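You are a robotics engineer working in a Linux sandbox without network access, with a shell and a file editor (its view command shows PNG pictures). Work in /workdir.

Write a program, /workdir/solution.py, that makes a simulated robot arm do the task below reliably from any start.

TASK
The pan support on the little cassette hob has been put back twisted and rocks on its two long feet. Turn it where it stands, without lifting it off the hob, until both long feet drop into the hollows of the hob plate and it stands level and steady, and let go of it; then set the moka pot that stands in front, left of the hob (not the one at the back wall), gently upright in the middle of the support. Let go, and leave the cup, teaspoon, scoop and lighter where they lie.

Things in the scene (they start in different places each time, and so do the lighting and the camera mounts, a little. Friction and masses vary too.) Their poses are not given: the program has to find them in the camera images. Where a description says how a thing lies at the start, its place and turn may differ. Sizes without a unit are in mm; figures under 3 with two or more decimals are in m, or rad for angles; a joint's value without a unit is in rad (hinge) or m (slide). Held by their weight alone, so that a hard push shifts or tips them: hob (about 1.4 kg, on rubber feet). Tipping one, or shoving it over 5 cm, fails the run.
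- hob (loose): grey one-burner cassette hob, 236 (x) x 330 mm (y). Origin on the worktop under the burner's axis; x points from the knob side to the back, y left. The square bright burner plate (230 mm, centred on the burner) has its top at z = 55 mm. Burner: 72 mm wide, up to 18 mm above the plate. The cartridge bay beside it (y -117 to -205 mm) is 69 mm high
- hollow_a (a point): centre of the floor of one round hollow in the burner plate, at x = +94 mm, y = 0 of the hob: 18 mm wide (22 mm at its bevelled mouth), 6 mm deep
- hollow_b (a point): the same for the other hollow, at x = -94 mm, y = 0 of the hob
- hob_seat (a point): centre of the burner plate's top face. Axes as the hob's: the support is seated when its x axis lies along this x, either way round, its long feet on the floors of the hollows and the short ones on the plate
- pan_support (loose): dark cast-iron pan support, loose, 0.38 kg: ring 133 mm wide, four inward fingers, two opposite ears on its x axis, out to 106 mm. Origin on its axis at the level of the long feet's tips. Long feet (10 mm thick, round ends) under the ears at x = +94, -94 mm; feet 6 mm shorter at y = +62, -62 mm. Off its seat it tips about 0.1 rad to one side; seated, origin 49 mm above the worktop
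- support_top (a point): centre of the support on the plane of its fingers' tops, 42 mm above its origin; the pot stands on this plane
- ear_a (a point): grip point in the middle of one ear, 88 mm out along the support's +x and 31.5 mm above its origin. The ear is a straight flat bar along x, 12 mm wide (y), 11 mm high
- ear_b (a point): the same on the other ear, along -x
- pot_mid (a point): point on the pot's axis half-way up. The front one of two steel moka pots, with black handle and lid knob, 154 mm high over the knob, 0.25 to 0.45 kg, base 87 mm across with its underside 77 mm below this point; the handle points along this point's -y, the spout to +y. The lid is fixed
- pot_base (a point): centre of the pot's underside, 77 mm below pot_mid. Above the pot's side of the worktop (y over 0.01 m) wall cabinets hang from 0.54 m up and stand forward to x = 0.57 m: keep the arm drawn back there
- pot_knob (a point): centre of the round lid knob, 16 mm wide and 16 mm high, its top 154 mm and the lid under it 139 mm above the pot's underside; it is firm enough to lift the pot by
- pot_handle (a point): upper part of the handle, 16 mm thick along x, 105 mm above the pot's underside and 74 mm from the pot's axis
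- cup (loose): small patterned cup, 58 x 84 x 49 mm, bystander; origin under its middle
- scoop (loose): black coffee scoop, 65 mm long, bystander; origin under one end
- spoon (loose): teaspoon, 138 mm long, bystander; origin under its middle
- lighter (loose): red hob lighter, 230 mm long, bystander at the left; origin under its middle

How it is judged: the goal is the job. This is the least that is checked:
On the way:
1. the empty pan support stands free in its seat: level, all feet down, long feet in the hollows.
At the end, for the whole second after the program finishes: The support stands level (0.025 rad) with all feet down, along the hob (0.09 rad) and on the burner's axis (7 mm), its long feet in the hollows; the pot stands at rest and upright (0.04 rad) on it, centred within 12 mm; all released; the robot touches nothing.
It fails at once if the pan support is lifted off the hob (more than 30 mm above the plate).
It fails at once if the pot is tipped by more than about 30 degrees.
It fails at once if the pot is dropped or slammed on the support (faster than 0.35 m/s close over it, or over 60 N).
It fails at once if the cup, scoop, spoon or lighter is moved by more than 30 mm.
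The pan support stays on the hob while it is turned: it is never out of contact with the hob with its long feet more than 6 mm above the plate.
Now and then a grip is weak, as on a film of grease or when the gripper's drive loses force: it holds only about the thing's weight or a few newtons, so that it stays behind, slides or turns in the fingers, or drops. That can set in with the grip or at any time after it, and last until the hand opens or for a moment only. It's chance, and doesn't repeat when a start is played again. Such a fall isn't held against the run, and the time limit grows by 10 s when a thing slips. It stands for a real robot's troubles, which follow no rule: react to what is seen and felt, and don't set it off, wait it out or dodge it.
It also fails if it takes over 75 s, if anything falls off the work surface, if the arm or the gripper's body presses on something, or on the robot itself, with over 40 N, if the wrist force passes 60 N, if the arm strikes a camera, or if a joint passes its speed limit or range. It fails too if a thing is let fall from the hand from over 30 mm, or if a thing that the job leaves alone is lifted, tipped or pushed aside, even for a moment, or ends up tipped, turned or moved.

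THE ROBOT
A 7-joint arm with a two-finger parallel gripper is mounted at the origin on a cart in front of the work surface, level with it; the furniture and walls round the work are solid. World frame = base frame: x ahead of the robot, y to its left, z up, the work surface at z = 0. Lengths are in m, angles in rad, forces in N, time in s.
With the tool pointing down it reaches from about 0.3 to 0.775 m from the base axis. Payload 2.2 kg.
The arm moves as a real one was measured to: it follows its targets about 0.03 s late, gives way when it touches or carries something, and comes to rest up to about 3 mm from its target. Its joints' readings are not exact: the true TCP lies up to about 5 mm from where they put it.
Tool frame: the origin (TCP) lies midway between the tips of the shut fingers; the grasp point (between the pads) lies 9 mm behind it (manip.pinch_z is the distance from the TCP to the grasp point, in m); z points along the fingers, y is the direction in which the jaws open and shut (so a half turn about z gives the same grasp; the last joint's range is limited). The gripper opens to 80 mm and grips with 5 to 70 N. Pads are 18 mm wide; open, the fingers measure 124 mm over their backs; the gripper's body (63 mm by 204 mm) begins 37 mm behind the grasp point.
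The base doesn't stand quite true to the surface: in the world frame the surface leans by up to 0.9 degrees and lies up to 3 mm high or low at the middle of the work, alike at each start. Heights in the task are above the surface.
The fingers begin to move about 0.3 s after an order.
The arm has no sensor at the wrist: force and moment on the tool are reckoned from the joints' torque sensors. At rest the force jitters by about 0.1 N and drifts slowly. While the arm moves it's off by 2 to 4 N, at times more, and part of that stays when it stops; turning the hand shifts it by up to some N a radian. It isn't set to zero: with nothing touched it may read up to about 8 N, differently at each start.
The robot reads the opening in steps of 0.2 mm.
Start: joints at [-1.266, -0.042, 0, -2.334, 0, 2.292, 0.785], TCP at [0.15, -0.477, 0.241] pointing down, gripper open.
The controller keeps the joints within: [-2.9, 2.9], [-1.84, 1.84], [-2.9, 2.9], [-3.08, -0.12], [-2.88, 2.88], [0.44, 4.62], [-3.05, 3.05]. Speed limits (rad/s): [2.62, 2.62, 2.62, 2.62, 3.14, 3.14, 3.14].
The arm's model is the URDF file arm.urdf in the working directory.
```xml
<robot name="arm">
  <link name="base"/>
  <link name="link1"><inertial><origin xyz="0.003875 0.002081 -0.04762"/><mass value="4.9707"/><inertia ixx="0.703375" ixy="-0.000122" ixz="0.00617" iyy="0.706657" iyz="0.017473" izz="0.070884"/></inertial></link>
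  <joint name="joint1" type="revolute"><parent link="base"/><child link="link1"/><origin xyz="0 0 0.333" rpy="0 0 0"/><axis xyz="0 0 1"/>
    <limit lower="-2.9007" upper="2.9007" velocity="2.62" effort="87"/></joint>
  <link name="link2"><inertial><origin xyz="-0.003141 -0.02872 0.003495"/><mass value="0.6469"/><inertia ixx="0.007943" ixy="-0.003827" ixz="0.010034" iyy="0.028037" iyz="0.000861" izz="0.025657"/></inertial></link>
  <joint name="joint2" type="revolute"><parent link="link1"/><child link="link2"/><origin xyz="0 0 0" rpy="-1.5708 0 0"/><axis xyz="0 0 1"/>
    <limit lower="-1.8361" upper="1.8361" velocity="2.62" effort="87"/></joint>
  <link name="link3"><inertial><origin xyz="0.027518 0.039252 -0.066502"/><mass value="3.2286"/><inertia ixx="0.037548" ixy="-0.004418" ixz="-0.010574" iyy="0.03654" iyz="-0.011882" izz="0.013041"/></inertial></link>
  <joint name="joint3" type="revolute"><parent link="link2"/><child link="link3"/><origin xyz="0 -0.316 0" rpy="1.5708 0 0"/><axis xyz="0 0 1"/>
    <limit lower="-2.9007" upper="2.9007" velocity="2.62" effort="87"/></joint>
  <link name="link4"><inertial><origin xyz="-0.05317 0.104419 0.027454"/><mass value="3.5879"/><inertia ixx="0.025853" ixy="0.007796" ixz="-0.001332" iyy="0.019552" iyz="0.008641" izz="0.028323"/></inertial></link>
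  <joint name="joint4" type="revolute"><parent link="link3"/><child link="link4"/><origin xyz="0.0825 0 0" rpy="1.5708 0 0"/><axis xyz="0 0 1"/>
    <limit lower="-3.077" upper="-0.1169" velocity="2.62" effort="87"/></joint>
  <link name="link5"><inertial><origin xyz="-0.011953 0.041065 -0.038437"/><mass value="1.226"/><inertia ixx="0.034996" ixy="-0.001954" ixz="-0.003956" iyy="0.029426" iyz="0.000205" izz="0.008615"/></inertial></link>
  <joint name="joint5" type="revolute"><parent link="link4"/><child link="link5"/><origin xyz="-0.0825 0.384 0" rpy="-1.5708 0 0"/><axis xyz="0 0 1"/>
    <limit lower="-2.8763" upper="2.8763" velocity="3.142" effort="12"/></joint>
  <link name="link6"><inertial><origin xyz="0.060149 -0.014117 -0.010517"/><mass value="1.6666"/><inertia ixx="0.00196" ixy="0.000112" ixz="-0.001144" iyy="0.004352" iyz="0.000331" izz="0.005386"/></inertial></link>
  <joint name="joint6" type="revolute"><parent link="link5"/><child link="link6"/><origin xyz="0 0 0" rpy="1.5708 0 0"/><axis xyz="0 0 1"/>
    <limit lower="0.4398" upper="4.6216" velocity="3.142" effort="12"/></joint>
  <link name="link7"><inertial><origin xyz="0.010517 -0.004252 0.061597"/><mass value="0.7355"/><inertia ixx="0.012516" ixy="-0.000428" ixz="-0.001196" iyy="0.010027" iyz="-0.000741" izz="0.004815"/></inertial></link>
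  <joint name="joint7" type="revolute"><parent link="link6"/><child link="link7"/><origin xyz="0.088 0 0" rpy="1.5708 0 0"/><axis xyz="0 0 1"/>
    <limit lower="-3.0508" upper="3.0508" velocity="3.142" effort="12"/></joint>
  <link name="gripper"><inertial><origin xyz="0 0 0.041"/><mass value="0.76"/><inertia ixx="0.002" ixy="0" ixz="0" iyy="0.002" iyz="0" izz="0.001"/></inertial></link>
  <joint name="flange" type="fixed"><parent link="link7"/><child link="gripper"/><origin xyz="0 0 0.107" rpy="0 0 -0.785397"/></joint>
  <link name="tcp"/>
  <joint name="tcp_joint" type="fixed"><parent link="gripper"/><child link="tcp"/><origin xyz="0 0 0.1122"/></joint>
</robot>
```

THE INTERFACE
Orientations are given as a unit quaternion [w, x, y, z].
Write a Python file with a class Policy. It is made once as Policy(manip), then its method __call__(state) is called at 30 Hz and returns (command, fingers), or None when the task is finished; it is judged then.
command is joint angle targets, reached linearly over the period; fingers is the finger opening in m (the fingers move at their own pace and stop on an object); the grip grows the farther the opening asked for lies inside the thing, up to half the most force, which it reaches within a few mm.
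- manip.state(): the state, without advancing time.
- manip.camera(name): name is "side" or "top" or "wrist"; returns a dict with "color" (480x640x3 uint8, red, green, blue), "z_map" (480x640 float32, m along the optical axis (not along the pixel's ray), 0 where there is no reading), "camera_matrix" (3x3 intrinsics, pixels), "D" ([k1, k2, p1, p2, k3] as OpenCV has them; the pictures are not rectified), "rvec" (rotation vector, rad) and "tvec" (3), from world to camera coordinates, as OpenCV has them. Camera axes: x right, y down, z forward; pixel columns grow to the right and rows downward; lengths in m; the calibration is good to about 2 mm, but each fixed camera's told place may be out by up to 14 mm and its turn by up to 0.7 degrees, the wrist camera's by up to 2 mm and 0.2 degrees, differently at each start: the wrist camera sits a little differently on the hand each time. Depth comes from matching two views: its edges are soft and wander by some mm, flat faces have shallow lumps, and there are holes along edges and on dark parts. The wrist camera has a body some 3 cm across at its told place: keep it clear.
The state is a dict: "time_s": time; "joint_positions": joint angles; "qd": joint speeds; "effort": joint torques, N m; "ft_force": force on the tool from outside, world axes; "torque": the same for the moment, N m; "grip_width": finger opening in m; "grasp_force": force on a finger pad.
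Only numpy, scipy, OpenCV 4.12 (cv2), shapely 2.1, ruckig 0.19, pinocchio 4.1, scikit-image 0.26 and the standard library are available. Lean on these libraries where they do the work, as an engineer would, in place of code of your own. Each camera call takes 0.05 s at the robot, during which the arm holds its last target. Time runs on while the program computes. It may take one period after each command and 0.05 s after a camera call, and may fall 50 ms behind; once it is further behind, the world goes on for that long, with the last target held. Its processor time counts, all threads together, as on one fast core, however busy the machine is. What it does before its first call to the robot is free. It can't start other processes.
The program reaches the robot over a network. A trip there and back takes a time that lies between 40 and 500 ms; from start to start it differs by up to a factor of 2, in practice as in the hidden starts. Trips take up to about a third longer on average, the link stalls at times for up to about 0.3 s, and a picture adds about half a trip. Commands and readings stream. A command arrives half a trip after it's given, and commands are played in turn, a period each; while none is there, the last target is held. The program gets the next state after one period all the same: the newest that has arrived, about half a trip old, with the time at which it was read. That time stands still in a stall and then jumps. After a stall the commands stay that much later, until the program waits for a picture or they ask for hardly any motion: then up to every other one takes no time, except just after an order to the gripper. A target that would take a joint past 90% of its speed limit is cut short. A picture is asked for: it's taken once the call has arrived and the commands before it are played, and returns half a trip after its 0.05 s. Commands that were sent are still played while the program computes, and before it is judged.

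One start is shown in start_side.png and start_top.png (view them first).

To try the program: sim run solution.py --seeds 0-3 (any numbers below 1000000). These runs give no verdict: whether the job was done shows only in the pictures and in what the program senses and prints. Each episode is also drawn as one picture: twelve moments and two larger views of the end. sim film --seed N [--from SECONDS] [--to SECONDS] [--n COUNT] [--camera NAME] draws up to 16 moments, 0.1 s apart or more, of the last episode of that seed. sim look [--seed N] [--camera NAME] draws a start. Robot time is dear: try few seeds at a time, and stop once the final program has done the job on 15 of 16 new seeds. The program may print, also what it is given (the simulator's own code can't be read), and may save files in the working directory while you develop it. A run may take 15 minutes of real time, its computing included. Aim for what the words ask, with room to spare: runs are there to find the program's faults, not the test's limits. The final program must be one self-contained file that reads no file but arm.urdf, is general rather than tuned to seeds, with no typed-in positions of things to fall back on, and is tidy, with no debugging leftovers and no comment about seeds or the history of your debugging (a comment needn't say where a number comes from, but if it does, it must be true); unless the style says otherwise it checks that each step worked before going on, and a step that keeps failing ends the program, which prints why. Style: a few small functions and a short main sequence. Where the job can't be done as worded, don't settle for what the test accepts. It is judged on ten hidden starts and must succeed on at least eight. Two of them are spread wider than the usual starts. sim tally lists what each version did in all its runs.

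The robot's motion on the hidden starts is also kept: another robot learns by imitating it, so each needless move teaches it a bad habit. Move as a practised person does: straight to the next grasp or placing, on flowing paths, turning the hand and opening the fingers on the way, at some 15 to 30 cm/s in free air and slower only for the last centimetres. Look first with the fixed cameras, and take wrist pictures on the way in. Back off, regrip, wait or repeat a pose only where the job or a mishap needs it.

View /workdir/start_side.png

View /workdir/start_top.png

```bash
cd /workdir; ls -la; sim --help; sim run --help; sim film --help; sim look --help; nproc; python --version; cat arm.urdf | head -5
```

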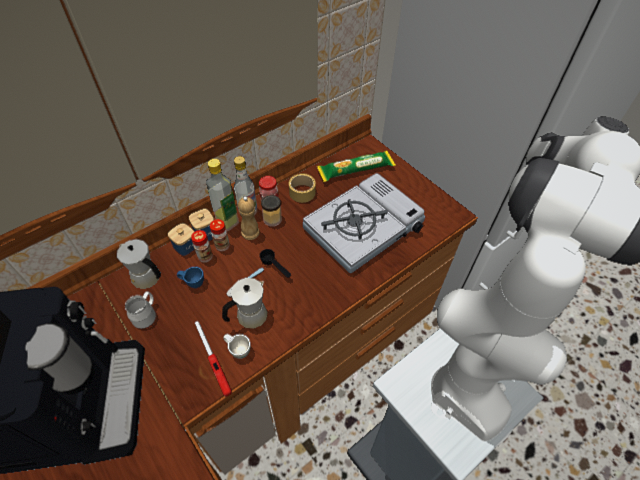

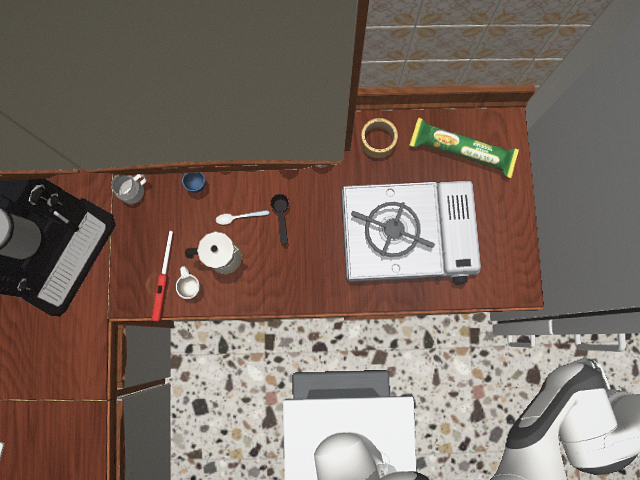

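```text
total 984
drwxr-xr-x  3 agent agent   4096 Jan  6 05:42 .
drwxr-xr-x 23 root  root    4096 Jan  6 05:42 ..
-rw-r--r--  1 agent agent   3568 Jan  1  1970 arm.urdf
drwxr-xr-x  2 agent agent   4096 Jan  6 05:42 pics
-rw-r--r--  1 agent agent 474337 Jan  1  1970 start_side.png
-rw-r--r--  1 agent agent 514376 Jan  1  1970 start_top.png
usage: sim [-h] {run,look,film,tally} ...

positional arguments:
  {run,look,film,tally}

options:
  -h, --help            show this help message and exit
usage: sim run [-h] [--seeds SEEDS] [--film] program

positional arguments:
  program

options:
  -h, --help     show this help message and exit
  --seeds SEEDS
  --film
usage: sim film [-h] [--seed SEED] [--from START] [--to STOP] [--n N]
                [--camera CAMERA]

options:
  -h, --help       show this help message and exit
  --seed SEED
  --from START
  --to STOP
  --n N
  --camera CAMERA
usage: sim look [-h] [--seed SEED] [--camera CAMERA]

options:
  -h, --help       show this help message and exit
  --seed SEED
  --camera CAMERA
4
Python 3.13.15
<robot name="arm">
  <link name="base"/>
  <link name="link1"><inertial><origin xyz="0.003875 0.002081 -0.04762"/><mass value="4.9707"/><inertia ixx="0.703375" ixy="-0.000122" ixz="0.00617" iyy="0.706657" iyz="0.017473" izz="0.070884"/></inertial></link>
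  <joint name="joint1" type="revolute"><parent link="base"/><child link="link1"/><origin xyz="0 0 0.333" rpy="0 0 0"/><axis xyz="0 0 1"/>
    <limit lower="-2.9007" upper="2.9007" velocity="2.62" effort="87"/></joint>
```

```bash
cd /workdir; mkdir -p dev data; cat > dev/grab.py <<'E'
import pickle, time, numpy as np, os
class Policy:
    def __init__(s, manip):
        s.m=manip
    def __call__(s, st):
        d={n:s.m.camera(n) for n in ('top','side','wrist')}
        d['state']=st
        k=len([f for f in os.listdir('/workdir/data') if f.startswith('g')])
        print(k, st, s.m.state()['time_s'], s.m.pinch_z, [a for a in dir(s.m) if a[0]!='_'], os.getcwd())
        pickle.dump(d,open('/workdir/data/g%d_%d.pkl'%(k,np.random.randint(1e6)),'wb'))
        return None
E
time sim run dev/grab.py --seeds 0-7; ls data pics
```

```text
seed 0: ran (1.78 s)
  peaks (forces smoothed over 0.04 s; joint_speed as a share of its limit): {'wrist_N': 0.05, 'joint_speed': 0.0}
  printed:
    1 {'time_s': 0.0, 'joint_positions': array([-1.26611142e+00, -4.19077083e-02,  1.21718040e-04, -2.33595120e+00,
            3.71317215e-05,  2.29211790e+00,  7.85439523e-01]), 'qd': array([-0.0008167 , -0.00042307, -0.00069167,  0.00012844,  0.00037304,
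            0.00132206,  0.00030502]), 'effort': array([ -1.33191122, -29.09657995,  -1.33248693,  23.24179218,
             0.26932076,   3.1635449 ,   0.18849922]), 'ft_force': array([ 1.86156737,  1.73561169, -2.78962641]), 'torque': array([ 0.29322618, -0.18461456,  0.07993566]), 'grasp_force': 0.0, 'grip_width': 0.080442} 0.45 0.0088 ['Unreachable', 'camera', 'pinch_z', 'state'] /workdir
seed 1: ran (1.71 s)
  peaks (forces smoothed over 0.04 s; joint_speed as a share of its limit): {'wrist_N': 0.05, 'joint_speed': 0.0}
  printed:
    0 {'time_s': 0.0, 'joint_positions': array([-1.26609771e+00, -4.18951420e-02,  1.02595580e-04, -2.33596485e+00,
            4.10051642e-05,  2.29215417e+00,  7.85412421e-01]), 'qd': array([-0.00069973, -0.00012601,  0.00083442,  0.00082043,  0.00047344,
            0.0007149 ,  0.00053418]), 'effort': array([  0.48761012, -27.90108781,   0.48335995,  20.99869811,
             0.4975144 ,   2.34299964,   0.08201066]), 'ft_force': array([-0.25052581, -2.96815881, -0.75478377]), 'torque': array([-9.17580022e-03, -6.85022856e-05, -2.06624059e-02]), 'grasp_force': 0.0, 'grip_width': 0.080442} 0.3833 0.0088 ['Unreachable', 'camera', 'pinch_z', 'state'] /workdir
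seed 2: ran (1.9 s)
  peaks (forces smoothed over 0.04 s; joint_speed as a share of its limit): {'wrist_N': 0.05, 'joint_speed': 0.0}
  printed:
    3 {'time_s': 0.0, 'joint_positions': array([-1.26607926e+00, -4.18946727e-02,  1.11414518e-04, -2.33595248e+00,
            2.60869479e-05,  2.29216517e+00,  7.85421559e-01]), 'qd': array([ 0.00048182,  0.00019313,  0.00045015, -0.0004547 ,  0.0003747 ,
            0.00030676,  0.00028692]), 'effort': array([-2.19056008e-02, -2.88444908e+01, -4.24363000e-02,  2.26434729e+01,
            3.11291469e-01,  2.79379909e+00,  8.64868469e-02]), 'ft_force': array([-0.15565559, -0.05108201, -2.74355276]), 'torque': array([ 0.04387963, -0.20834163, -0.00064197]), 'grasp_force': 0.0, 'grip_width': 0.080442} 0.55 0.0088 ['Unreachable', 'camera', 'pinch_z', 'state'] /workdir
seed 3: ran (1.81 s)
  peaks (forces smoothed over 0.04 s; joint_speed as a share of its limit): {'wrist_N': 0.05, 'joint_speed': 0.0}
  printed:
    2 {'time_s': 0.0, 'joint_positions': array([-1.26609255e+00, -4.18971399e-02,  9.77191556e-05, -2.33595404e+00,
            5.94599245e-05,  2.29214694e+00,  7.85425883e-01]), 'qd': array([ 6.42900177e-05,  3.51002928e-04, -1.87067691e-04, -2.68463814e-04,
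           -1.28304191e-05, -3.78962895e-04,  1.82611482e-04]), 'effort': array([ -0.84681323, -26.52923113,  -0.8831363 ,  20.7819211 ,
             0.41572615,   2.43256614,   0.16226569]), 'ft_force': array([1.2185758 , 0.86574639, 1.81436451]), 'torque': array([-0.02181944, -0.0868995 ,  0.0492063 ]), 'grasp_force': 0.0, 'grip_width': 0.080442} 0.475 0.0088 ['Unreachable', 'camera', 'pinch_z', 'state'] /workdir
seed 4: ran (1.76 s)
  peaks (forces smoothed over 0.04 s; joint_speed as a share of its limit): {'wrist_N': 0.05, 'joint_speed': 0.0}
  printed:
    5 {'time_s': 0.0, 'joint_positions': array([-1.26609448e+00, -4.18945647e-02,  1.07542512e-04, -2.33594304e+00,
            4.38654602e-05,  2.29214601e+00,  7.85396127e-01]), 'qd': array([-2.48077904e-04, -4.47004676e-04, -3.96436562e-04,  3.17090638e-04,
            2.93952101e-04, -5.24976264e-05,  1.80537536e-04]), 'effort': array([  1.79872598, -27.87370801,   1.74153572,  21.8403535 ,
             1.13490541,   2.66565507,   0.26912787]), 'ft_force': array([-4.02013972, -1.12824893, -0.76077741]), 'torque': array([-0.19004441,  0.57128478,  0.19876485]), 'grasp_force': 0.0, 'grip_width': 0.080442} 0.425 0.0088 ['Unreachable', 'camera', 'pinch_z', 'state'] /workdir
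seed 5: ran (1.96 s)
  peaks (forces smoothed over 0.04 s; joint_speed as a share of its limit): {'wrist_N': 0.05, 'joint_speed': 0.0}
  printed:
    6 {'time_s': 0.0, 'joint_positions': array([-1.26609152e+00, -4.19091040e-02,  1.03977122e-04, -2.33597495e+00,
            4.64702535e-05,  2.29212878e+00,  7.85391974e-01]), 'qd': array([-0.00040914, -0.00080084,  0.00021403,  0.00011597,  0.00033975,
           -0.00090111, -0.00028323]), 'effort': array([  0.51354459, -27.30362284,   0.47404794,  20.70299399,
             0.64966891,   1.90283832,  -0.04896742]), 'ft_force': array([-0.36922281, -1.76257648, -0.62174872]), 'torque': array([-0.6420229 ,  0.19292517, -0.15813253]), 'grasp_force': 0.0, 'grip_width': 0.080442} 0.625 0.0088 ['Unreachable', 'camera', 'pinch_z', 'state'] /workdir
seed 6: ran (1.72 s)
  peaks (forces smoothed over 0.04 s; joint_speed as a share of its limit): {'wrist_N': 0.05, 'joint_speed': 0.0}
  printed:
    4 {'time_s': 0.0, 'joint_positions': array([-1.26611266e+00, -4.19113562e-02,  1.03481856e-04, -2.33595992e+00,
            2.15300612e-05,  2.29216280e+00,  7.85415698e-01]), 'qd': array([ 3.59245058e-05, -5.09623551e-04, -2.84469516e-04,  3.76256556e-04,
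            1.49973394e-04, -1.01367439e-04,  2.56288399e-04]), 'effort': array([ 2.87097403e-02, -2.77729419e+01, -9.25315228e-04,  2.26893024e+01,
            5.52550767e-02,  3.30378014e+00, -3.81026662e-01]), 'ft_force': array([-0.14528573,  2.89437789,  0.1698829 ]), 'torque': array([ 0.44147522,  0.05099396, -0.47109724]), 'grasp_force': 0.0, 'grip_width': 0.080442} 0.3917 0.0088 ['Unreachable', 'camera', 'pinch_z', 'state'] /workdir
seed 7: ran (1.78 s)
  peaks (forces smoothed over 0.04 s; joint_speed as a share of its limit): {'wrist_N': 0.05, 'joint_speed': 0.0}
  printed:
    7 {'time_s': 0.0, 'joint_positions': array([-1.26610763e+00, -4.18940971e-02,  1.00560266e-04, -2.33598021e+00,
            4.39759963e-05,  2.29213322e+00,  7.85414978e-01]), 'qd': array([ 1.94021723e-05, -2.15830543e-05,  6.27205471e-04, -3.29980885e-04,
            2.81929309e-04,  4.20667387e-04, -1.19003028e-04]), 'effort': array([-3.74058583e-02, -2.73182949e+01, -1.17197384e-01,  2.06604874e+01,
            3.91241559e-01,  2.09973331e+00,  2.42631477e-02]), 'ft_force': array([ 0.72359429, -1.92314694, -0.00618546]), 'torque': array([-0.22462382, -0.07982106, -0.07449298]), 'grasp_force': 0.0, 'grip_width': 0.080442} 0.4333 0.0088 ['Unreachable', 'camera', 'pinch_z', 'state'] /workdir
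8 run
data:
g0_972133.pkl
g1_499747.pkl
g2_410575.pkl
g3_615877.pkl
g4_667292.pkl
g5_132196.pkl
g6_884476.pkl
g7_145695.pkl

pics:

real	0m25.158s
user	0m0.032s
sys	0m0.015s
```

```bash
cd /workdir/data; for p in 1:0 0:1 3:2 2:3 5:4 6:5 4:6 7:7; do mv g${p%:*}_*.pkl s${p#*:}.pkl; done; cd ..; cat > dev/v.py <<'E'
import pickle,numpy as np,cv2
np.set_printoptions(precision=4,suppress=True)
D=[pickle.load(open(f'data/s{i}.pkl','rb')) for i in range(8)]
for d in D[:2]:
  for n in('top','side','wrist'):
    c=d[n];R=cv2.Rodrigues(np.array(c['rvec']))[0];print(n,c['camera_matrix'].ravel(),c['D'],-R.T@c['tvec'],R.T,list(c))
cv2.imwrite('pics/a.png',np.vstack([np.hstack([cv2.resize(d['top']['color'][110:340,90:560,::-1],None,fx=1.8,fy=1.8) for d in D[i:i+2]]) for i in (0,2,4,6)]))
d=D[0]
def dz(z,a,b): 
    o=cv2.applyColorMap((np.clip((z-a)/(b-a),0,1)*255).astype('u1'),cv2.COLORMAP_TURBO);o[z==0]=0;return o
cv2.imwrite('pics/b.png',np.vstack([np.hstack([d[n]['color'][...,::-1] for n in('top','side','wrist')]),np.hstack([dz(d[n]['z_map'],.5,1.5) for n in('top','side','wrist')])]))
E
python dev/v.py; ls pics
```

View /workdir/pics/a.png

View /workdir/pics/b.png

```text
top [570.0369   0.     316.5079   0.     570.0369 241.2751   0.       0.
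   1.    ] [-0.0993  0.      0.      0.      0.    ] [0.3306 0.0942 1.4086] [[-0.0031 -0.9865  0.1637]
 [-0.9999  0.0009 -0.0136]
 [ 0.0132 -0.1638 -0.9864]] ['color', 'z_map', 'camera_matrix', 'D', 'rvec', 'tvec']
side [462.6098   0.     319.5242   0.     462.6098 240.3595   0.       0.
   1.    ] [-0.0057  0.      0.      0.      0.    ] [-0.1179  0.5805  1.1322] [[-0.645  -0.5944  0.4803]
 [-0.7641  0.506  -0.4001]
 [-0.0052 -0.625  -0.7806]] ['color', 'z_map', 'camera_matrix', 'D', 'rvec', 'tvec']
wrist [438.3654   0.     320.7594   0.     438.3654 235.9309   0.       0.
   1.    ] [-0.1047  0.      0.      0.      0.    ] [ 0.1914 -0.5412  0.3337] [[-0.9535 -0.2828 -0.1047]
 [-0.3015  0.8942  0.3308]
 [ 0.0001  0.347  -0.9379]] ['color', 'z_map', 'camera_matrix', 'D', 'rvec', 'tvec']
top [570.0369   0.     316.5079   0.     570.0369 241.2751   0.       0.
   1.    ] [-0.0993  0.      0.      0.      0.    ] [0.3206 0.0864 1.3978] [[-0.0189 -0.99    0.1401]
 [-0.9998  0.0172 -0.013 ]
 [ 0.0104 -0.1404 -0.99  ]] ['color', 'z_map', 'camera_matrix', 'D', 'rvec', 'tvec']
side [462.6098   0.     319.5242   0.     462.6098 240.3595   0.       0.
   1.    ] [-0.0057  0.      0.      0.      0.    ] [-0.1003  0.585   1.1564] [[-0.663  -0.5915  0.4589]
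 [-0.7486  0.5218 -0.409 ]
 [ 0.0025 -0.6147 -0.7887]] ['color', 'z_map', 'camera_matrix', 'D', 'rvec', 'tvec']
wrist [438.3654   0.     320.7594   0.     438.3654 235.9309   0.       0.
   1.    ] [-0.1047  0.      0.      0.      0.    ] [ 0.1914 -0.5412  0.3337] [[-0.9535 -0.2828 -0.1047]
 [-0.3015  0.8942  0.3308]
 [ 0.0001  0.347  -0.9379]] ['color', 'z_map', 'camera_matrix', 'D', 'rvec', 'tvec']
a.png
b.png
```

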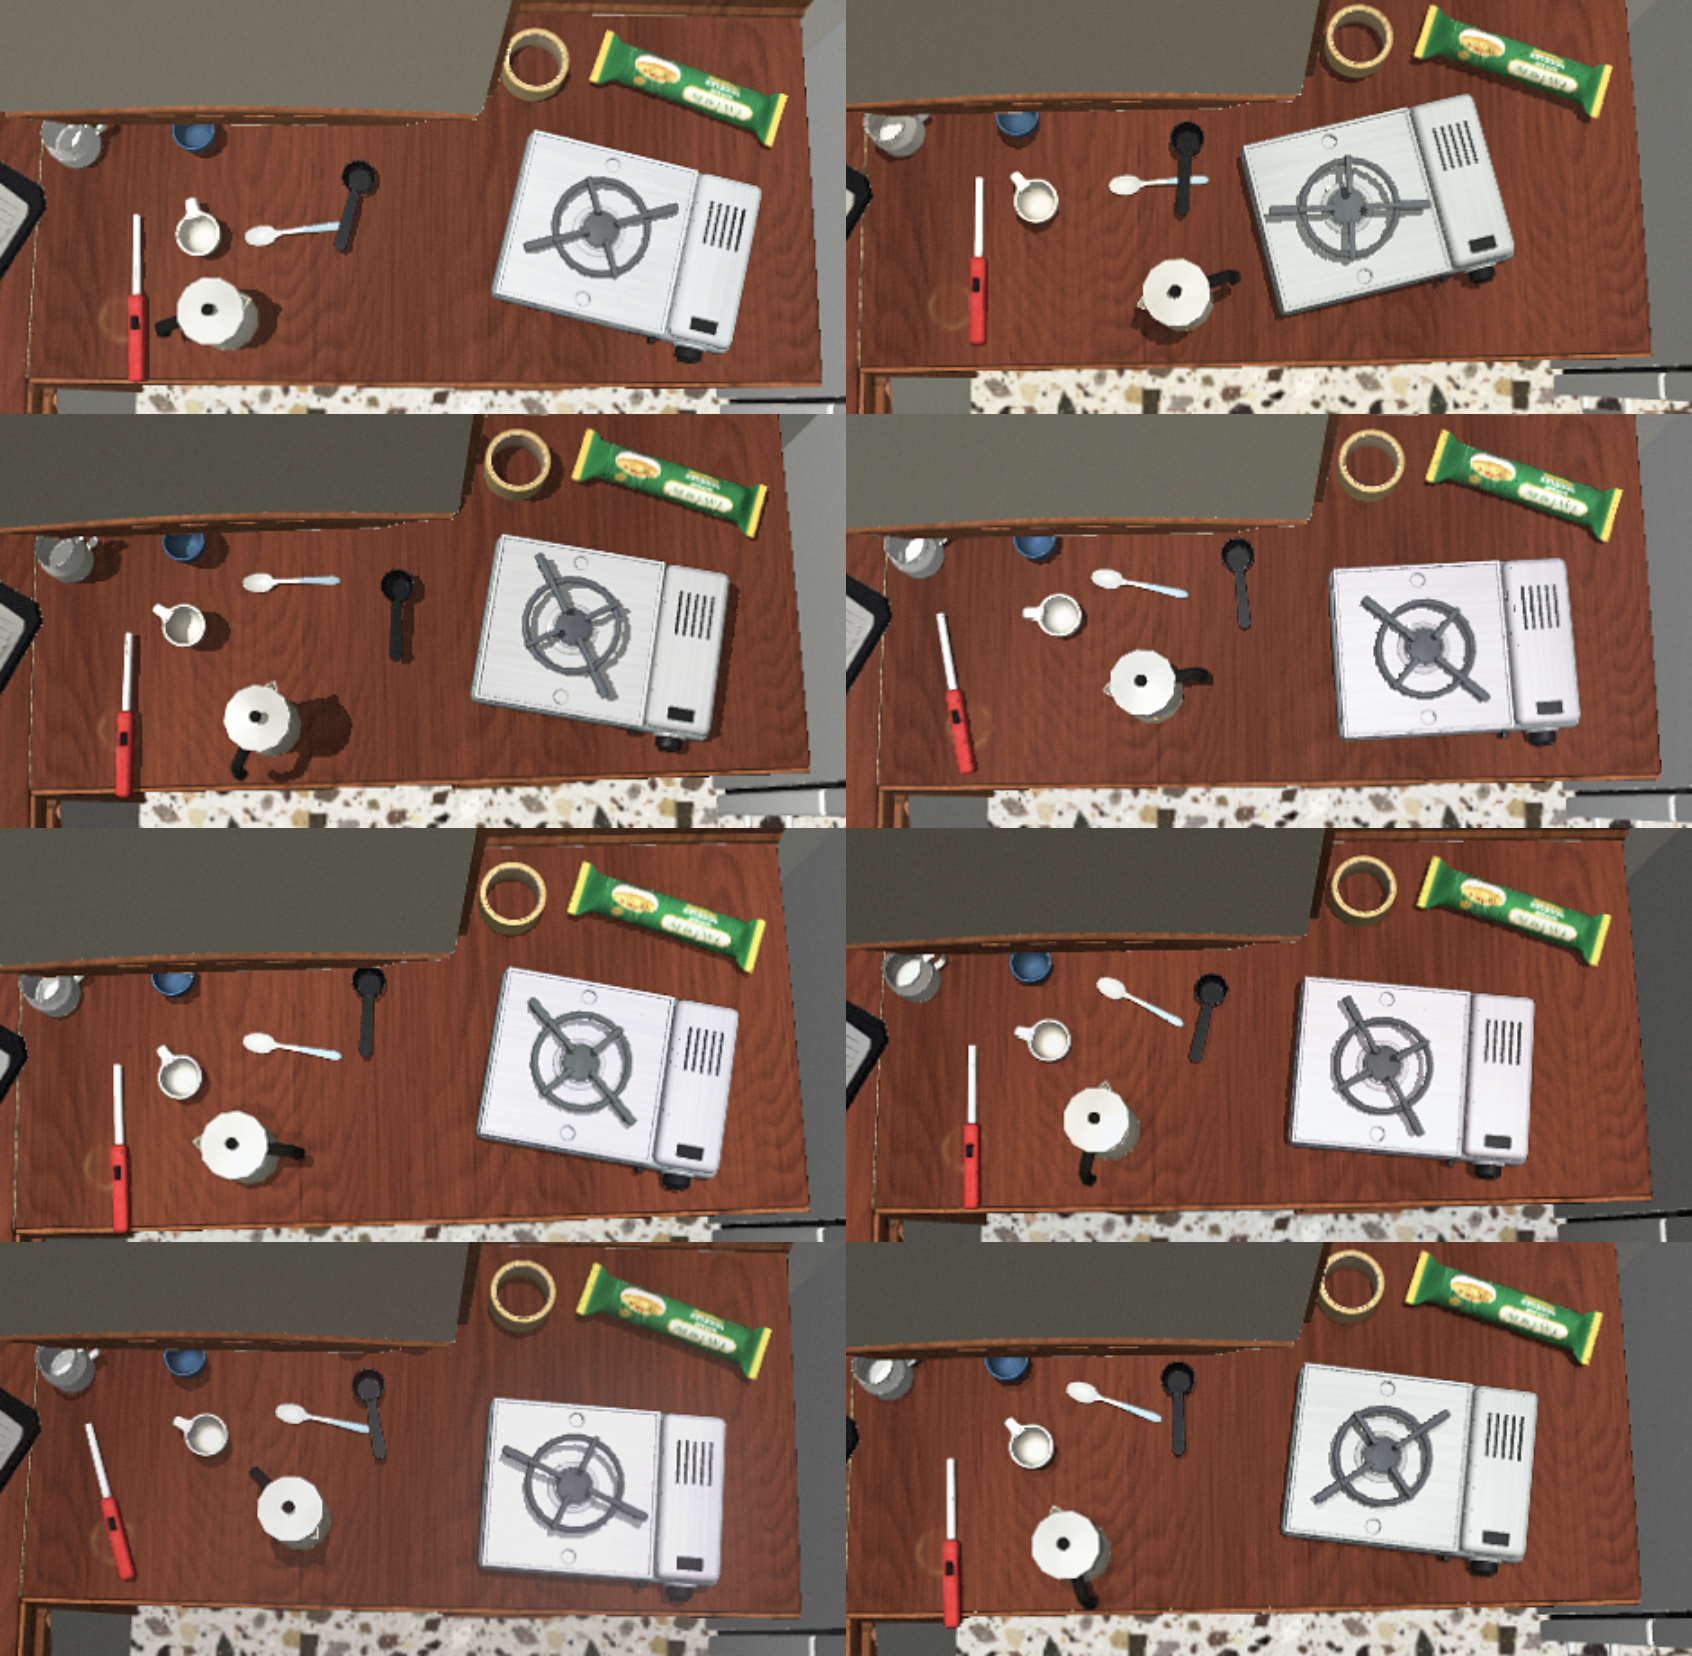

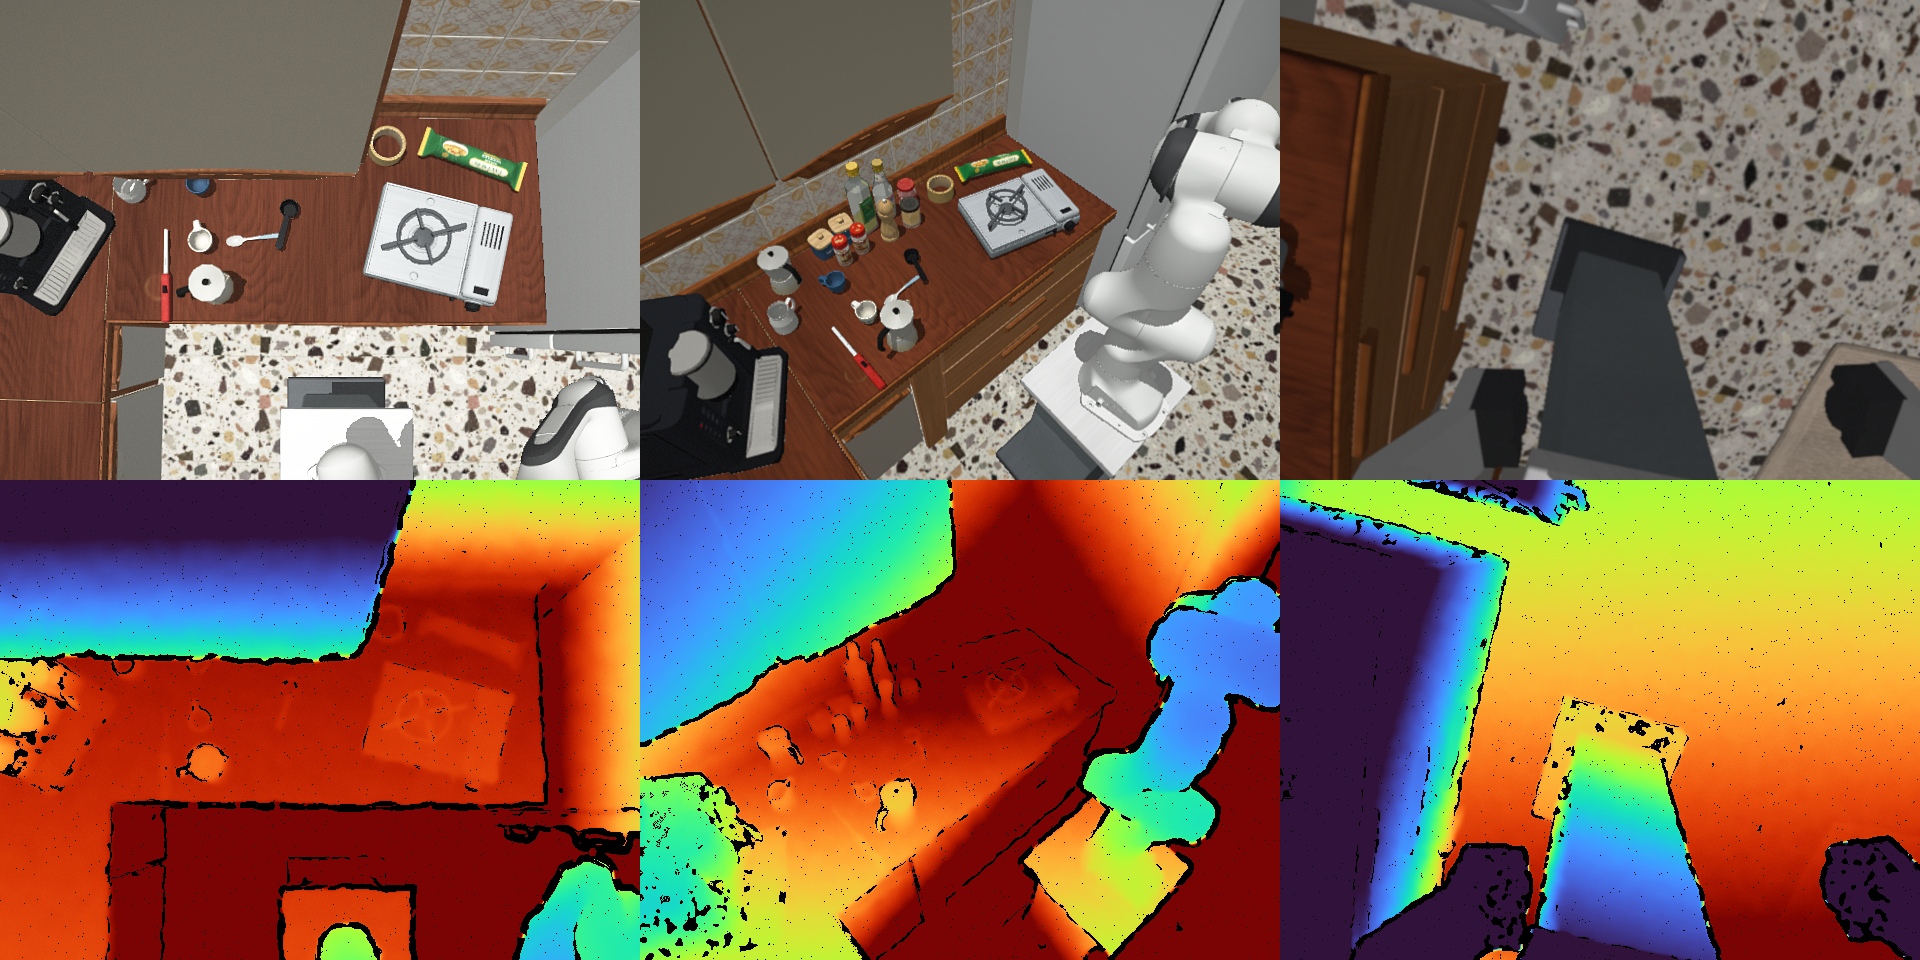

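```bash
cd /workdir; cat > dev/v2.py <<'E'
import pickle,numpy as np,cv2,pinocchio as pin
np.set_printoptions(precision=4,suppress=True)
def cloud(c):
    v,u=np.mgrid[:480,:640];xy=cv2.undistortPoints(np.stack([u,v],-1).reshape(-1,1,2).astype('f4'),c['camera_matrix'],np.array(c['D'])).reshape(480,640,2)
    P=np.dstack([xy,np.ones((480,640))])*c['z_map'][...,None];R=cv2.Rodrigues(np.array(c['rvec']))[0]
    return (P-c['tvec'])@R
out=[]
for s in (0,1):
  d=pickle.load(open(f'data/s{s}.pkl','rb'));row=[]
  for n in('top','side'):
    P=cloud(d[n])[d[n]['z_map']>0];P=P[(P[:,2]<.8)&(P[:,2]>-.05)];P=P[np.argsort(P[:,2])]
    H=np.full((220,320),-1.);i=((1-P[:,0])/.005).astype(int);j=((.7-P[:,1])/.005).astype(int);k=(i>=0)&(i<220)&(j>=0)&(j<320);H[i[k],j[k]]=P[k,2]
    o=cv2.applyColorMap((np.clip((H+.02)/.32,0,1)*255).astype('u1'),cv2.COLORMAP_TURBO);o[H<-.5]=0;o=cv2.resize(o,None,fx=3,fy=3,interpolation=0);o[::60]=90;o[:,::60]=90;o[600]=255;o[:,420]=255;row.append(o)
  out.append(np.hstack(row))
cv2.imwrite('pics/a.png',np.vstack(out))
m=pin.buildModelFromUrdf('arm.urdf');da=m.createData();pin.framesForwardKinematics(m,da,d['state']['joint_positions']);T=da.oMf[m.getFrameId('tcp')];print(T)
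c=d['wrist'];print(T.inverse()*pin.SE3(cv2.Rodrigues(np.array(c['rvec']))[0],np.array(c['tvec'])).inverse())
E
python dev/v2.py
```

View /workdir/pics/a.png

```text
  R =
    0.300063    -0.953919 -0.000542586
   -0.953918    -0.300063    0.0018374
 -0.00191554 -3.37527e-05    -0.999998
  p =   0.14983 -0.476224  0.240508

  R =
  0.00151767    -0.938539    -0.345169
    0.999999    0.0013919  0.000612189
-9.41222e-05    -0.345169      0.93854
  p =  0.0742635  -0.020192 -0.0933351
```

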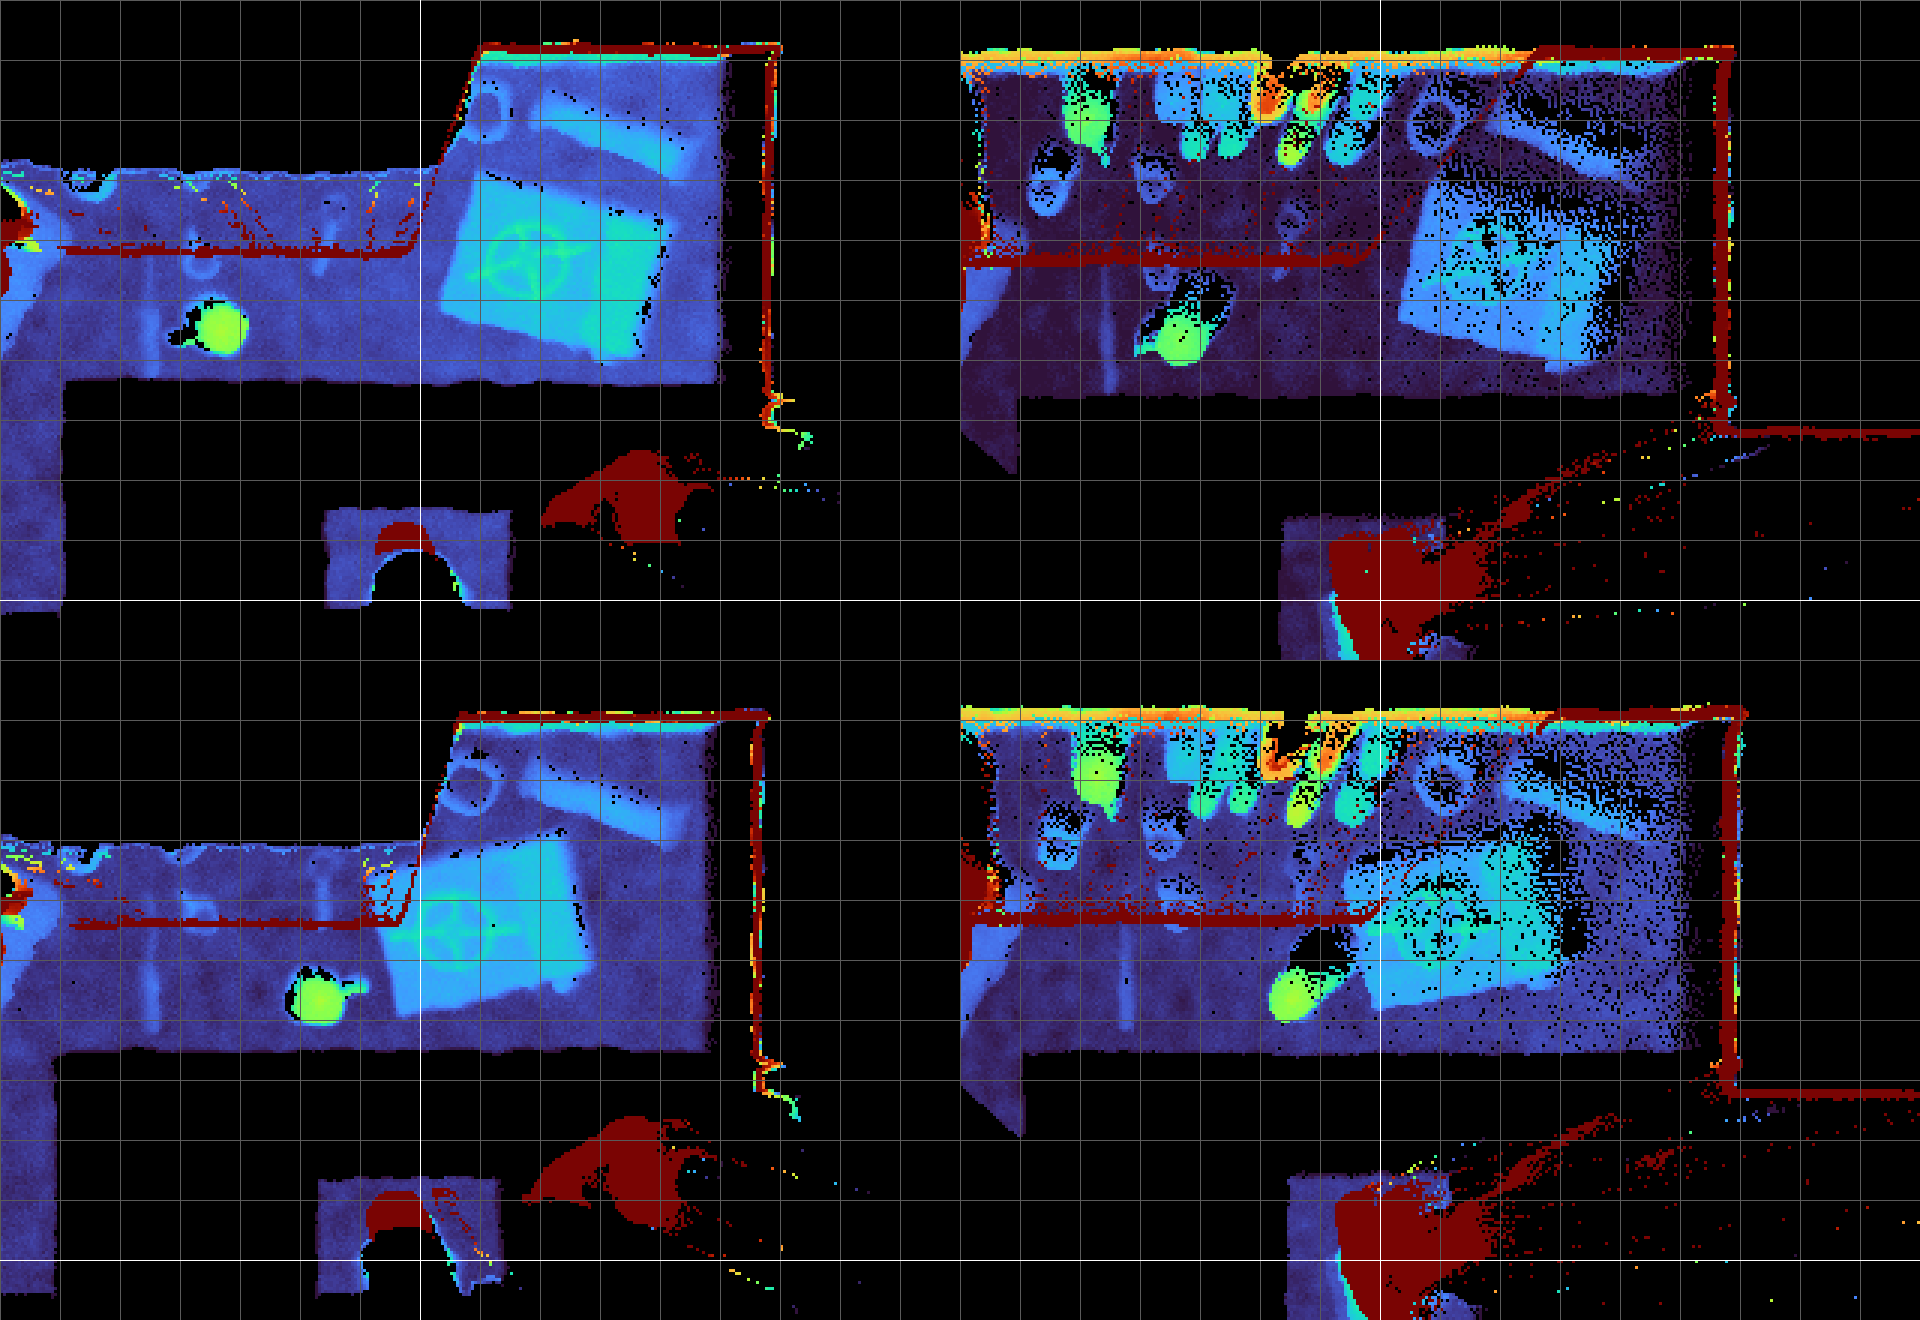

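```bash
cd /workdir; cat > dev/base.py <<'E'
import cv2
import numpy as np
import pinocchio as pin
from scipy import ndimage
from scipy.interpolate import BSpline
from scipy.optimize import least_squares
from scipy.spatial.transform import Rotation

cv2.setNumThreads(1)
DT = 1 / 30
PLATE_Z = 0.055

def heading(a):
    return np.array([np.cos(a), np.sin(a), 0.0])

def wrap(a, period=2*np.pi):
    return (a + period / 2) % period - period / 2

class View:
    def __init__(self, shot):
        self.K, self.D = np.asarray(shot["camera_matrix"]), np.asarray(shot["D"], float)
        self.R = cv2.Rodrigues(np.asarray(shot["rvec"], float))[0]
        self.eye = -self.R.T @ shot["tvec"]
        self.color, self.depth = shot["color"], shot["z_map"]
        self.grey = cv2.cvtColor(self.color, cv2.COLOR_RGB2GRAY).astype(np.float32)

    def rays(self, uv):
        xy = cv2.undistortPoints(np.float32(uv).reshape(-1, 1, 2), self.K, self.D)[:, 0]
        return np.c_[xy, np.ones(len(xy))] @ self.R

    def cloud(self, step=2):
        v, u = np.nonzero(self.depth[::step, ::step])
        v, u = v * step, u * step
        return self.eye + self.rays(np.c_[u, v]) * self.depth[v, u, None], self.grey[v, u]

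    def pixels(self, points):
        p = (points - self.eye) @ self.R.T
        xy = p[..., :2] / p[..., 2:]
        r2 = np.minimum((xy ** 2).sum(-1, keepdims=True), 2)
        return xy * (1 + self.D[0] * r2 + self.D[1] * r2 ** 2) * self.K.diagonal()[:2] + self.K[:2, 2]

    def shade(self, points):
        uv = self.pixels(points)
        return ndimage.map_coordinates(self.grey, [uv[..., 1], uv[..., 0]], order=1, cval=np.nan)

def fit_plane(points, bands):
    A = np.c_[points[:, :2], np.ones(len(points))]
    plane = np.array([0, 0, np.median(points[:, 2])])
    for band in bands:
        near = abs(A @ plane - points[:, 2]) < band
        plane = np.linalg.lstsq(A[near], points[near, 2], rcond=None)[0]
    return plane

def clusters(points, cell=0.008):
    ij = ((points[:, :2] - points[:, :2].min(0)) / cell).astype(int) + 1
    grid = np.zeros(ij.max(0) + 2, bool)
    grid[tuple(ij.T)] = True
    labels, n = ndimage.label(ndimage.binary_opening(ndimage.binary_fill_holes(grid), np.ones((4, 4))))
    return [points[labels[tuple(ij.T)] == k + 1] for k in range(n)]

def survey(view):
    p, grey = view.cloud()
    on = (p[:, 0] > 0.33) & (p[:, 0] < 0.76) & (abs(p[:, 1]) < 0.53) & (p[:, 2] > -0.05) & (p[:, 2] < 0.25)
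    p, grey = p[on], grey[on]
    plane = fit_plane(p[p[:, 2] < 0.04], (0.02, 0.008, 0.005))
    p[:, 2] -= p[:, :2] @ plane[:2] + plane[2]
    body = max(clusters(p[(p[:, 2] > 0.04) & (p[:, 2] < 0.1) & (grey > 0.7*np.percentile(grey,95))]), key=len)
    c, size, ang = cv2.minAreaRect(np.float32(body[:, :2]))
    yaw = wrap(np.radians(ang), np.pi / 2)
    seat = np.r_[c, PLATE_Z] + 0.043 * heading(yaw + np.pi / 2)
    lids = [k for k in clusters(p[(p[:, 2] > 0.11) & (p[:, 2] < 0.165)]) if 0.035 < cv2.minEnclosingCircle(np.float32(k[:, :2]))[1] < 0.07]
    lid = min(lids, key=lambda k: k[:, 0].mean())
    a = np.radians(np.arange(0, 360, 2)); r = np.linspace(0.078, 0.1, 6)
    ring = seat + [0, 0, 0.035 + seat[:2] @ plane[:2] + plane[2]] + r[:, None, None] * np.c_[np.cos(a), np.sin(a), 0 * a]
    sh = view.shade(ring).mean(0).reshape(2, -1).mean(0)
    tw = wrap(a[np.argmin(ndimage.gaussian_filter1d(sh, 2, mode="wrap"))] - yaw, np.pi)
    return seat, yaw, tw, np.r_[lid[:, :2].mean(0), 0.154], size, len(lids)

class Arm:
    def __init__(self):
        self.model = pin.buildModelFromUrdf("arm.urdf"); self.data = self.model.createData()
        self.frame = self.model.getFrameId("tcp")
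    def start(self, state):
        self.q = np.array(state["joint_positions"]); T = self.fk(self.q)
        self.pose = np.r_[T.translation, np.arctan2(T.rotation[1, 0], T.rotation[0, 0]), 0]; self.fingers = 0.08
    def fk(self, q):
        pin.framesForwardKinematics(self.model, self.data, q)
        return self.data.oMf[self.frame].copy()
    def command(self, pose):
        R = Rotation.from_euler("ZYX", [pose[3], -pose[4], np.pi]).as_matrix()
        free = [0, 1, 3, 4, 5, 6]
        for _ in range(3):
            T = self.fk(self.q)
            J = pin.computeFrameJacobian(self.model, self.data, self.q, self.frame, pin.LOCAL_WORLD_ALIGNED)
            self.q[free] += np.linalg.solve(J[:, free], np.r_[pose[:3] - T.translation, pin.log3(R @ T.rotation.T)])
        self.pose = np.array(pose)
        return self.q.copy(), self.fingers
    def move(self, *poses, speed=0.28):
        c = np.array([self.pose, *poses]); k = min(len(c) - 1, 2)
        path = BSpline(np.r_[[0] * k, np.linspace(0, 1, len(c) - k + 1), [1] * k], c, k)(np.linspace(0, 1, 200))
        s = np.r_[0, np.cumsum(np.linalg.norm(np.diff(path, axis=0) * [1, 1, 1, .15, .2], axis=1))]
        v = np.minimum(speed, np.sqrt(2 * 0.8 * np.minimum(s, s[-1] - s)))
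        t = np.r_[0, np.cumsum(2 * np.diff(s) / (v[1:] + v[:-1]))]
        at = np.interp(np.arange(-2 * DT, t[-1] + 3 * DT, DT), t, s)
        for d in ndimage.uniform_filter1d(at, 5, mode="nearest"):
            yield self.command([np.interp(d, s, col) for col in path.T])
    def hold(self, t):
        for _ in range(round(t / DT)): yield self.command(self.pose)
E
cat > dev/t1.py <<'E'
import sys,pickle,time;sys.path.insert(0,'dev')
from base import *
np.set_printoptions(precision=3,suppress=True)
for i in range(8):
    d=pickle.load(open(f'data/s{i}.pkl','rb'));t=time.process_time();r=survey(View(d['top']));print(*[np.round(x,3) for x in r],time.process_time()-t)
E
python dev/t1.py
cat dev/base.py - > dev/p2.py <<'E'
import pickle
class Policy:
    def __init__(s,m): s.m=m; s.a=Arm(); s.g=s.run(); s.log=[]; s.shots=[]
    def __call__(s,st):
        s.st=st; r=next(s.g,None); s.log.append((st,s.a.pose.copy(),s.a.q.copy(),s.a.fingers))
        if r is None: pickle.dump((s.log,s.shots),open('data/w_%s.pkl'%s.tag,'wb'))
        return r
    def cam(s,n):
        c=s.m.camera(n); s.shots.append((n,c,s.a.pose.copy())); return View(c)
    def run(s):
        a=s.a;a.start(s.st)
        seat,yaw,tw,pot,_,_=survey(s.cam('top')); s.tag='%d'%(-seat[1]*1000);print(s.tag)
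        h=heading(yaw+tw)
        p=seat-0.04*h;p[2]=0.2
        yield from a.move([*p,yaw+tw,0.3]); s.cam('wrist'); yield from a.hold(.5); s.cam('wrist')
        p=seat-0.088*h;p[2]=0.115; a.fingers=0.04
        yield from a.move([*p,yaw+tw,0]); yield from a.hold(.5); s.cam('wrist')
        yield from a.move([*p[:2],0.22,yaw+tw,0],[pot[0]-.02,pot[1],0.22,0,0]); yield from a.hold(.5); s.cam('wrist'); s.cam('top');s.cam('side')
E
```

```text
[ 0.563 -0.183  0.055] -0.269 -1.058 [0.449 0.325 0.154] [0.326 0.236] 1 0.03874697699999996
[ 0.551 -0.058  0.055] 0.224 1.486 [0.429 0.167 0.154] [0.231 0.321] 1 0.027947155999999973
[ 0.566 -0.16   0.055] -0.219 0.603 [0.447 0.262 0.154] [0.322 0.233] 1 0.02479932600000012
[ 0.534 -0.175  0.055] 0.041 0.936 [0.48  0.2   0.154] [0.23  0.321] 1 0.026061865999999823
[ 0.544 -0.174  0.055] -0.219 0.848 [0.444 0.279 0.154] [0.324 0.231] 1 0.023732368999999975
[ 0.539 -0.12   0.055] -0.121 0.435 [0.463 0.267 0.154] [0.323 0.232] 1 0.026448044999999976
[ 0.522 -0.172  0.055] -0.058 1.21 [0.47  0.204 0.154] [0.316 0.23 ] 1 0.02305333300000001
[ 0.558 -0.132  0.055] -0.126 -0.851 [0.436 0.276 0.154] [0.32  0.227] 1 0.026617573000000005
```

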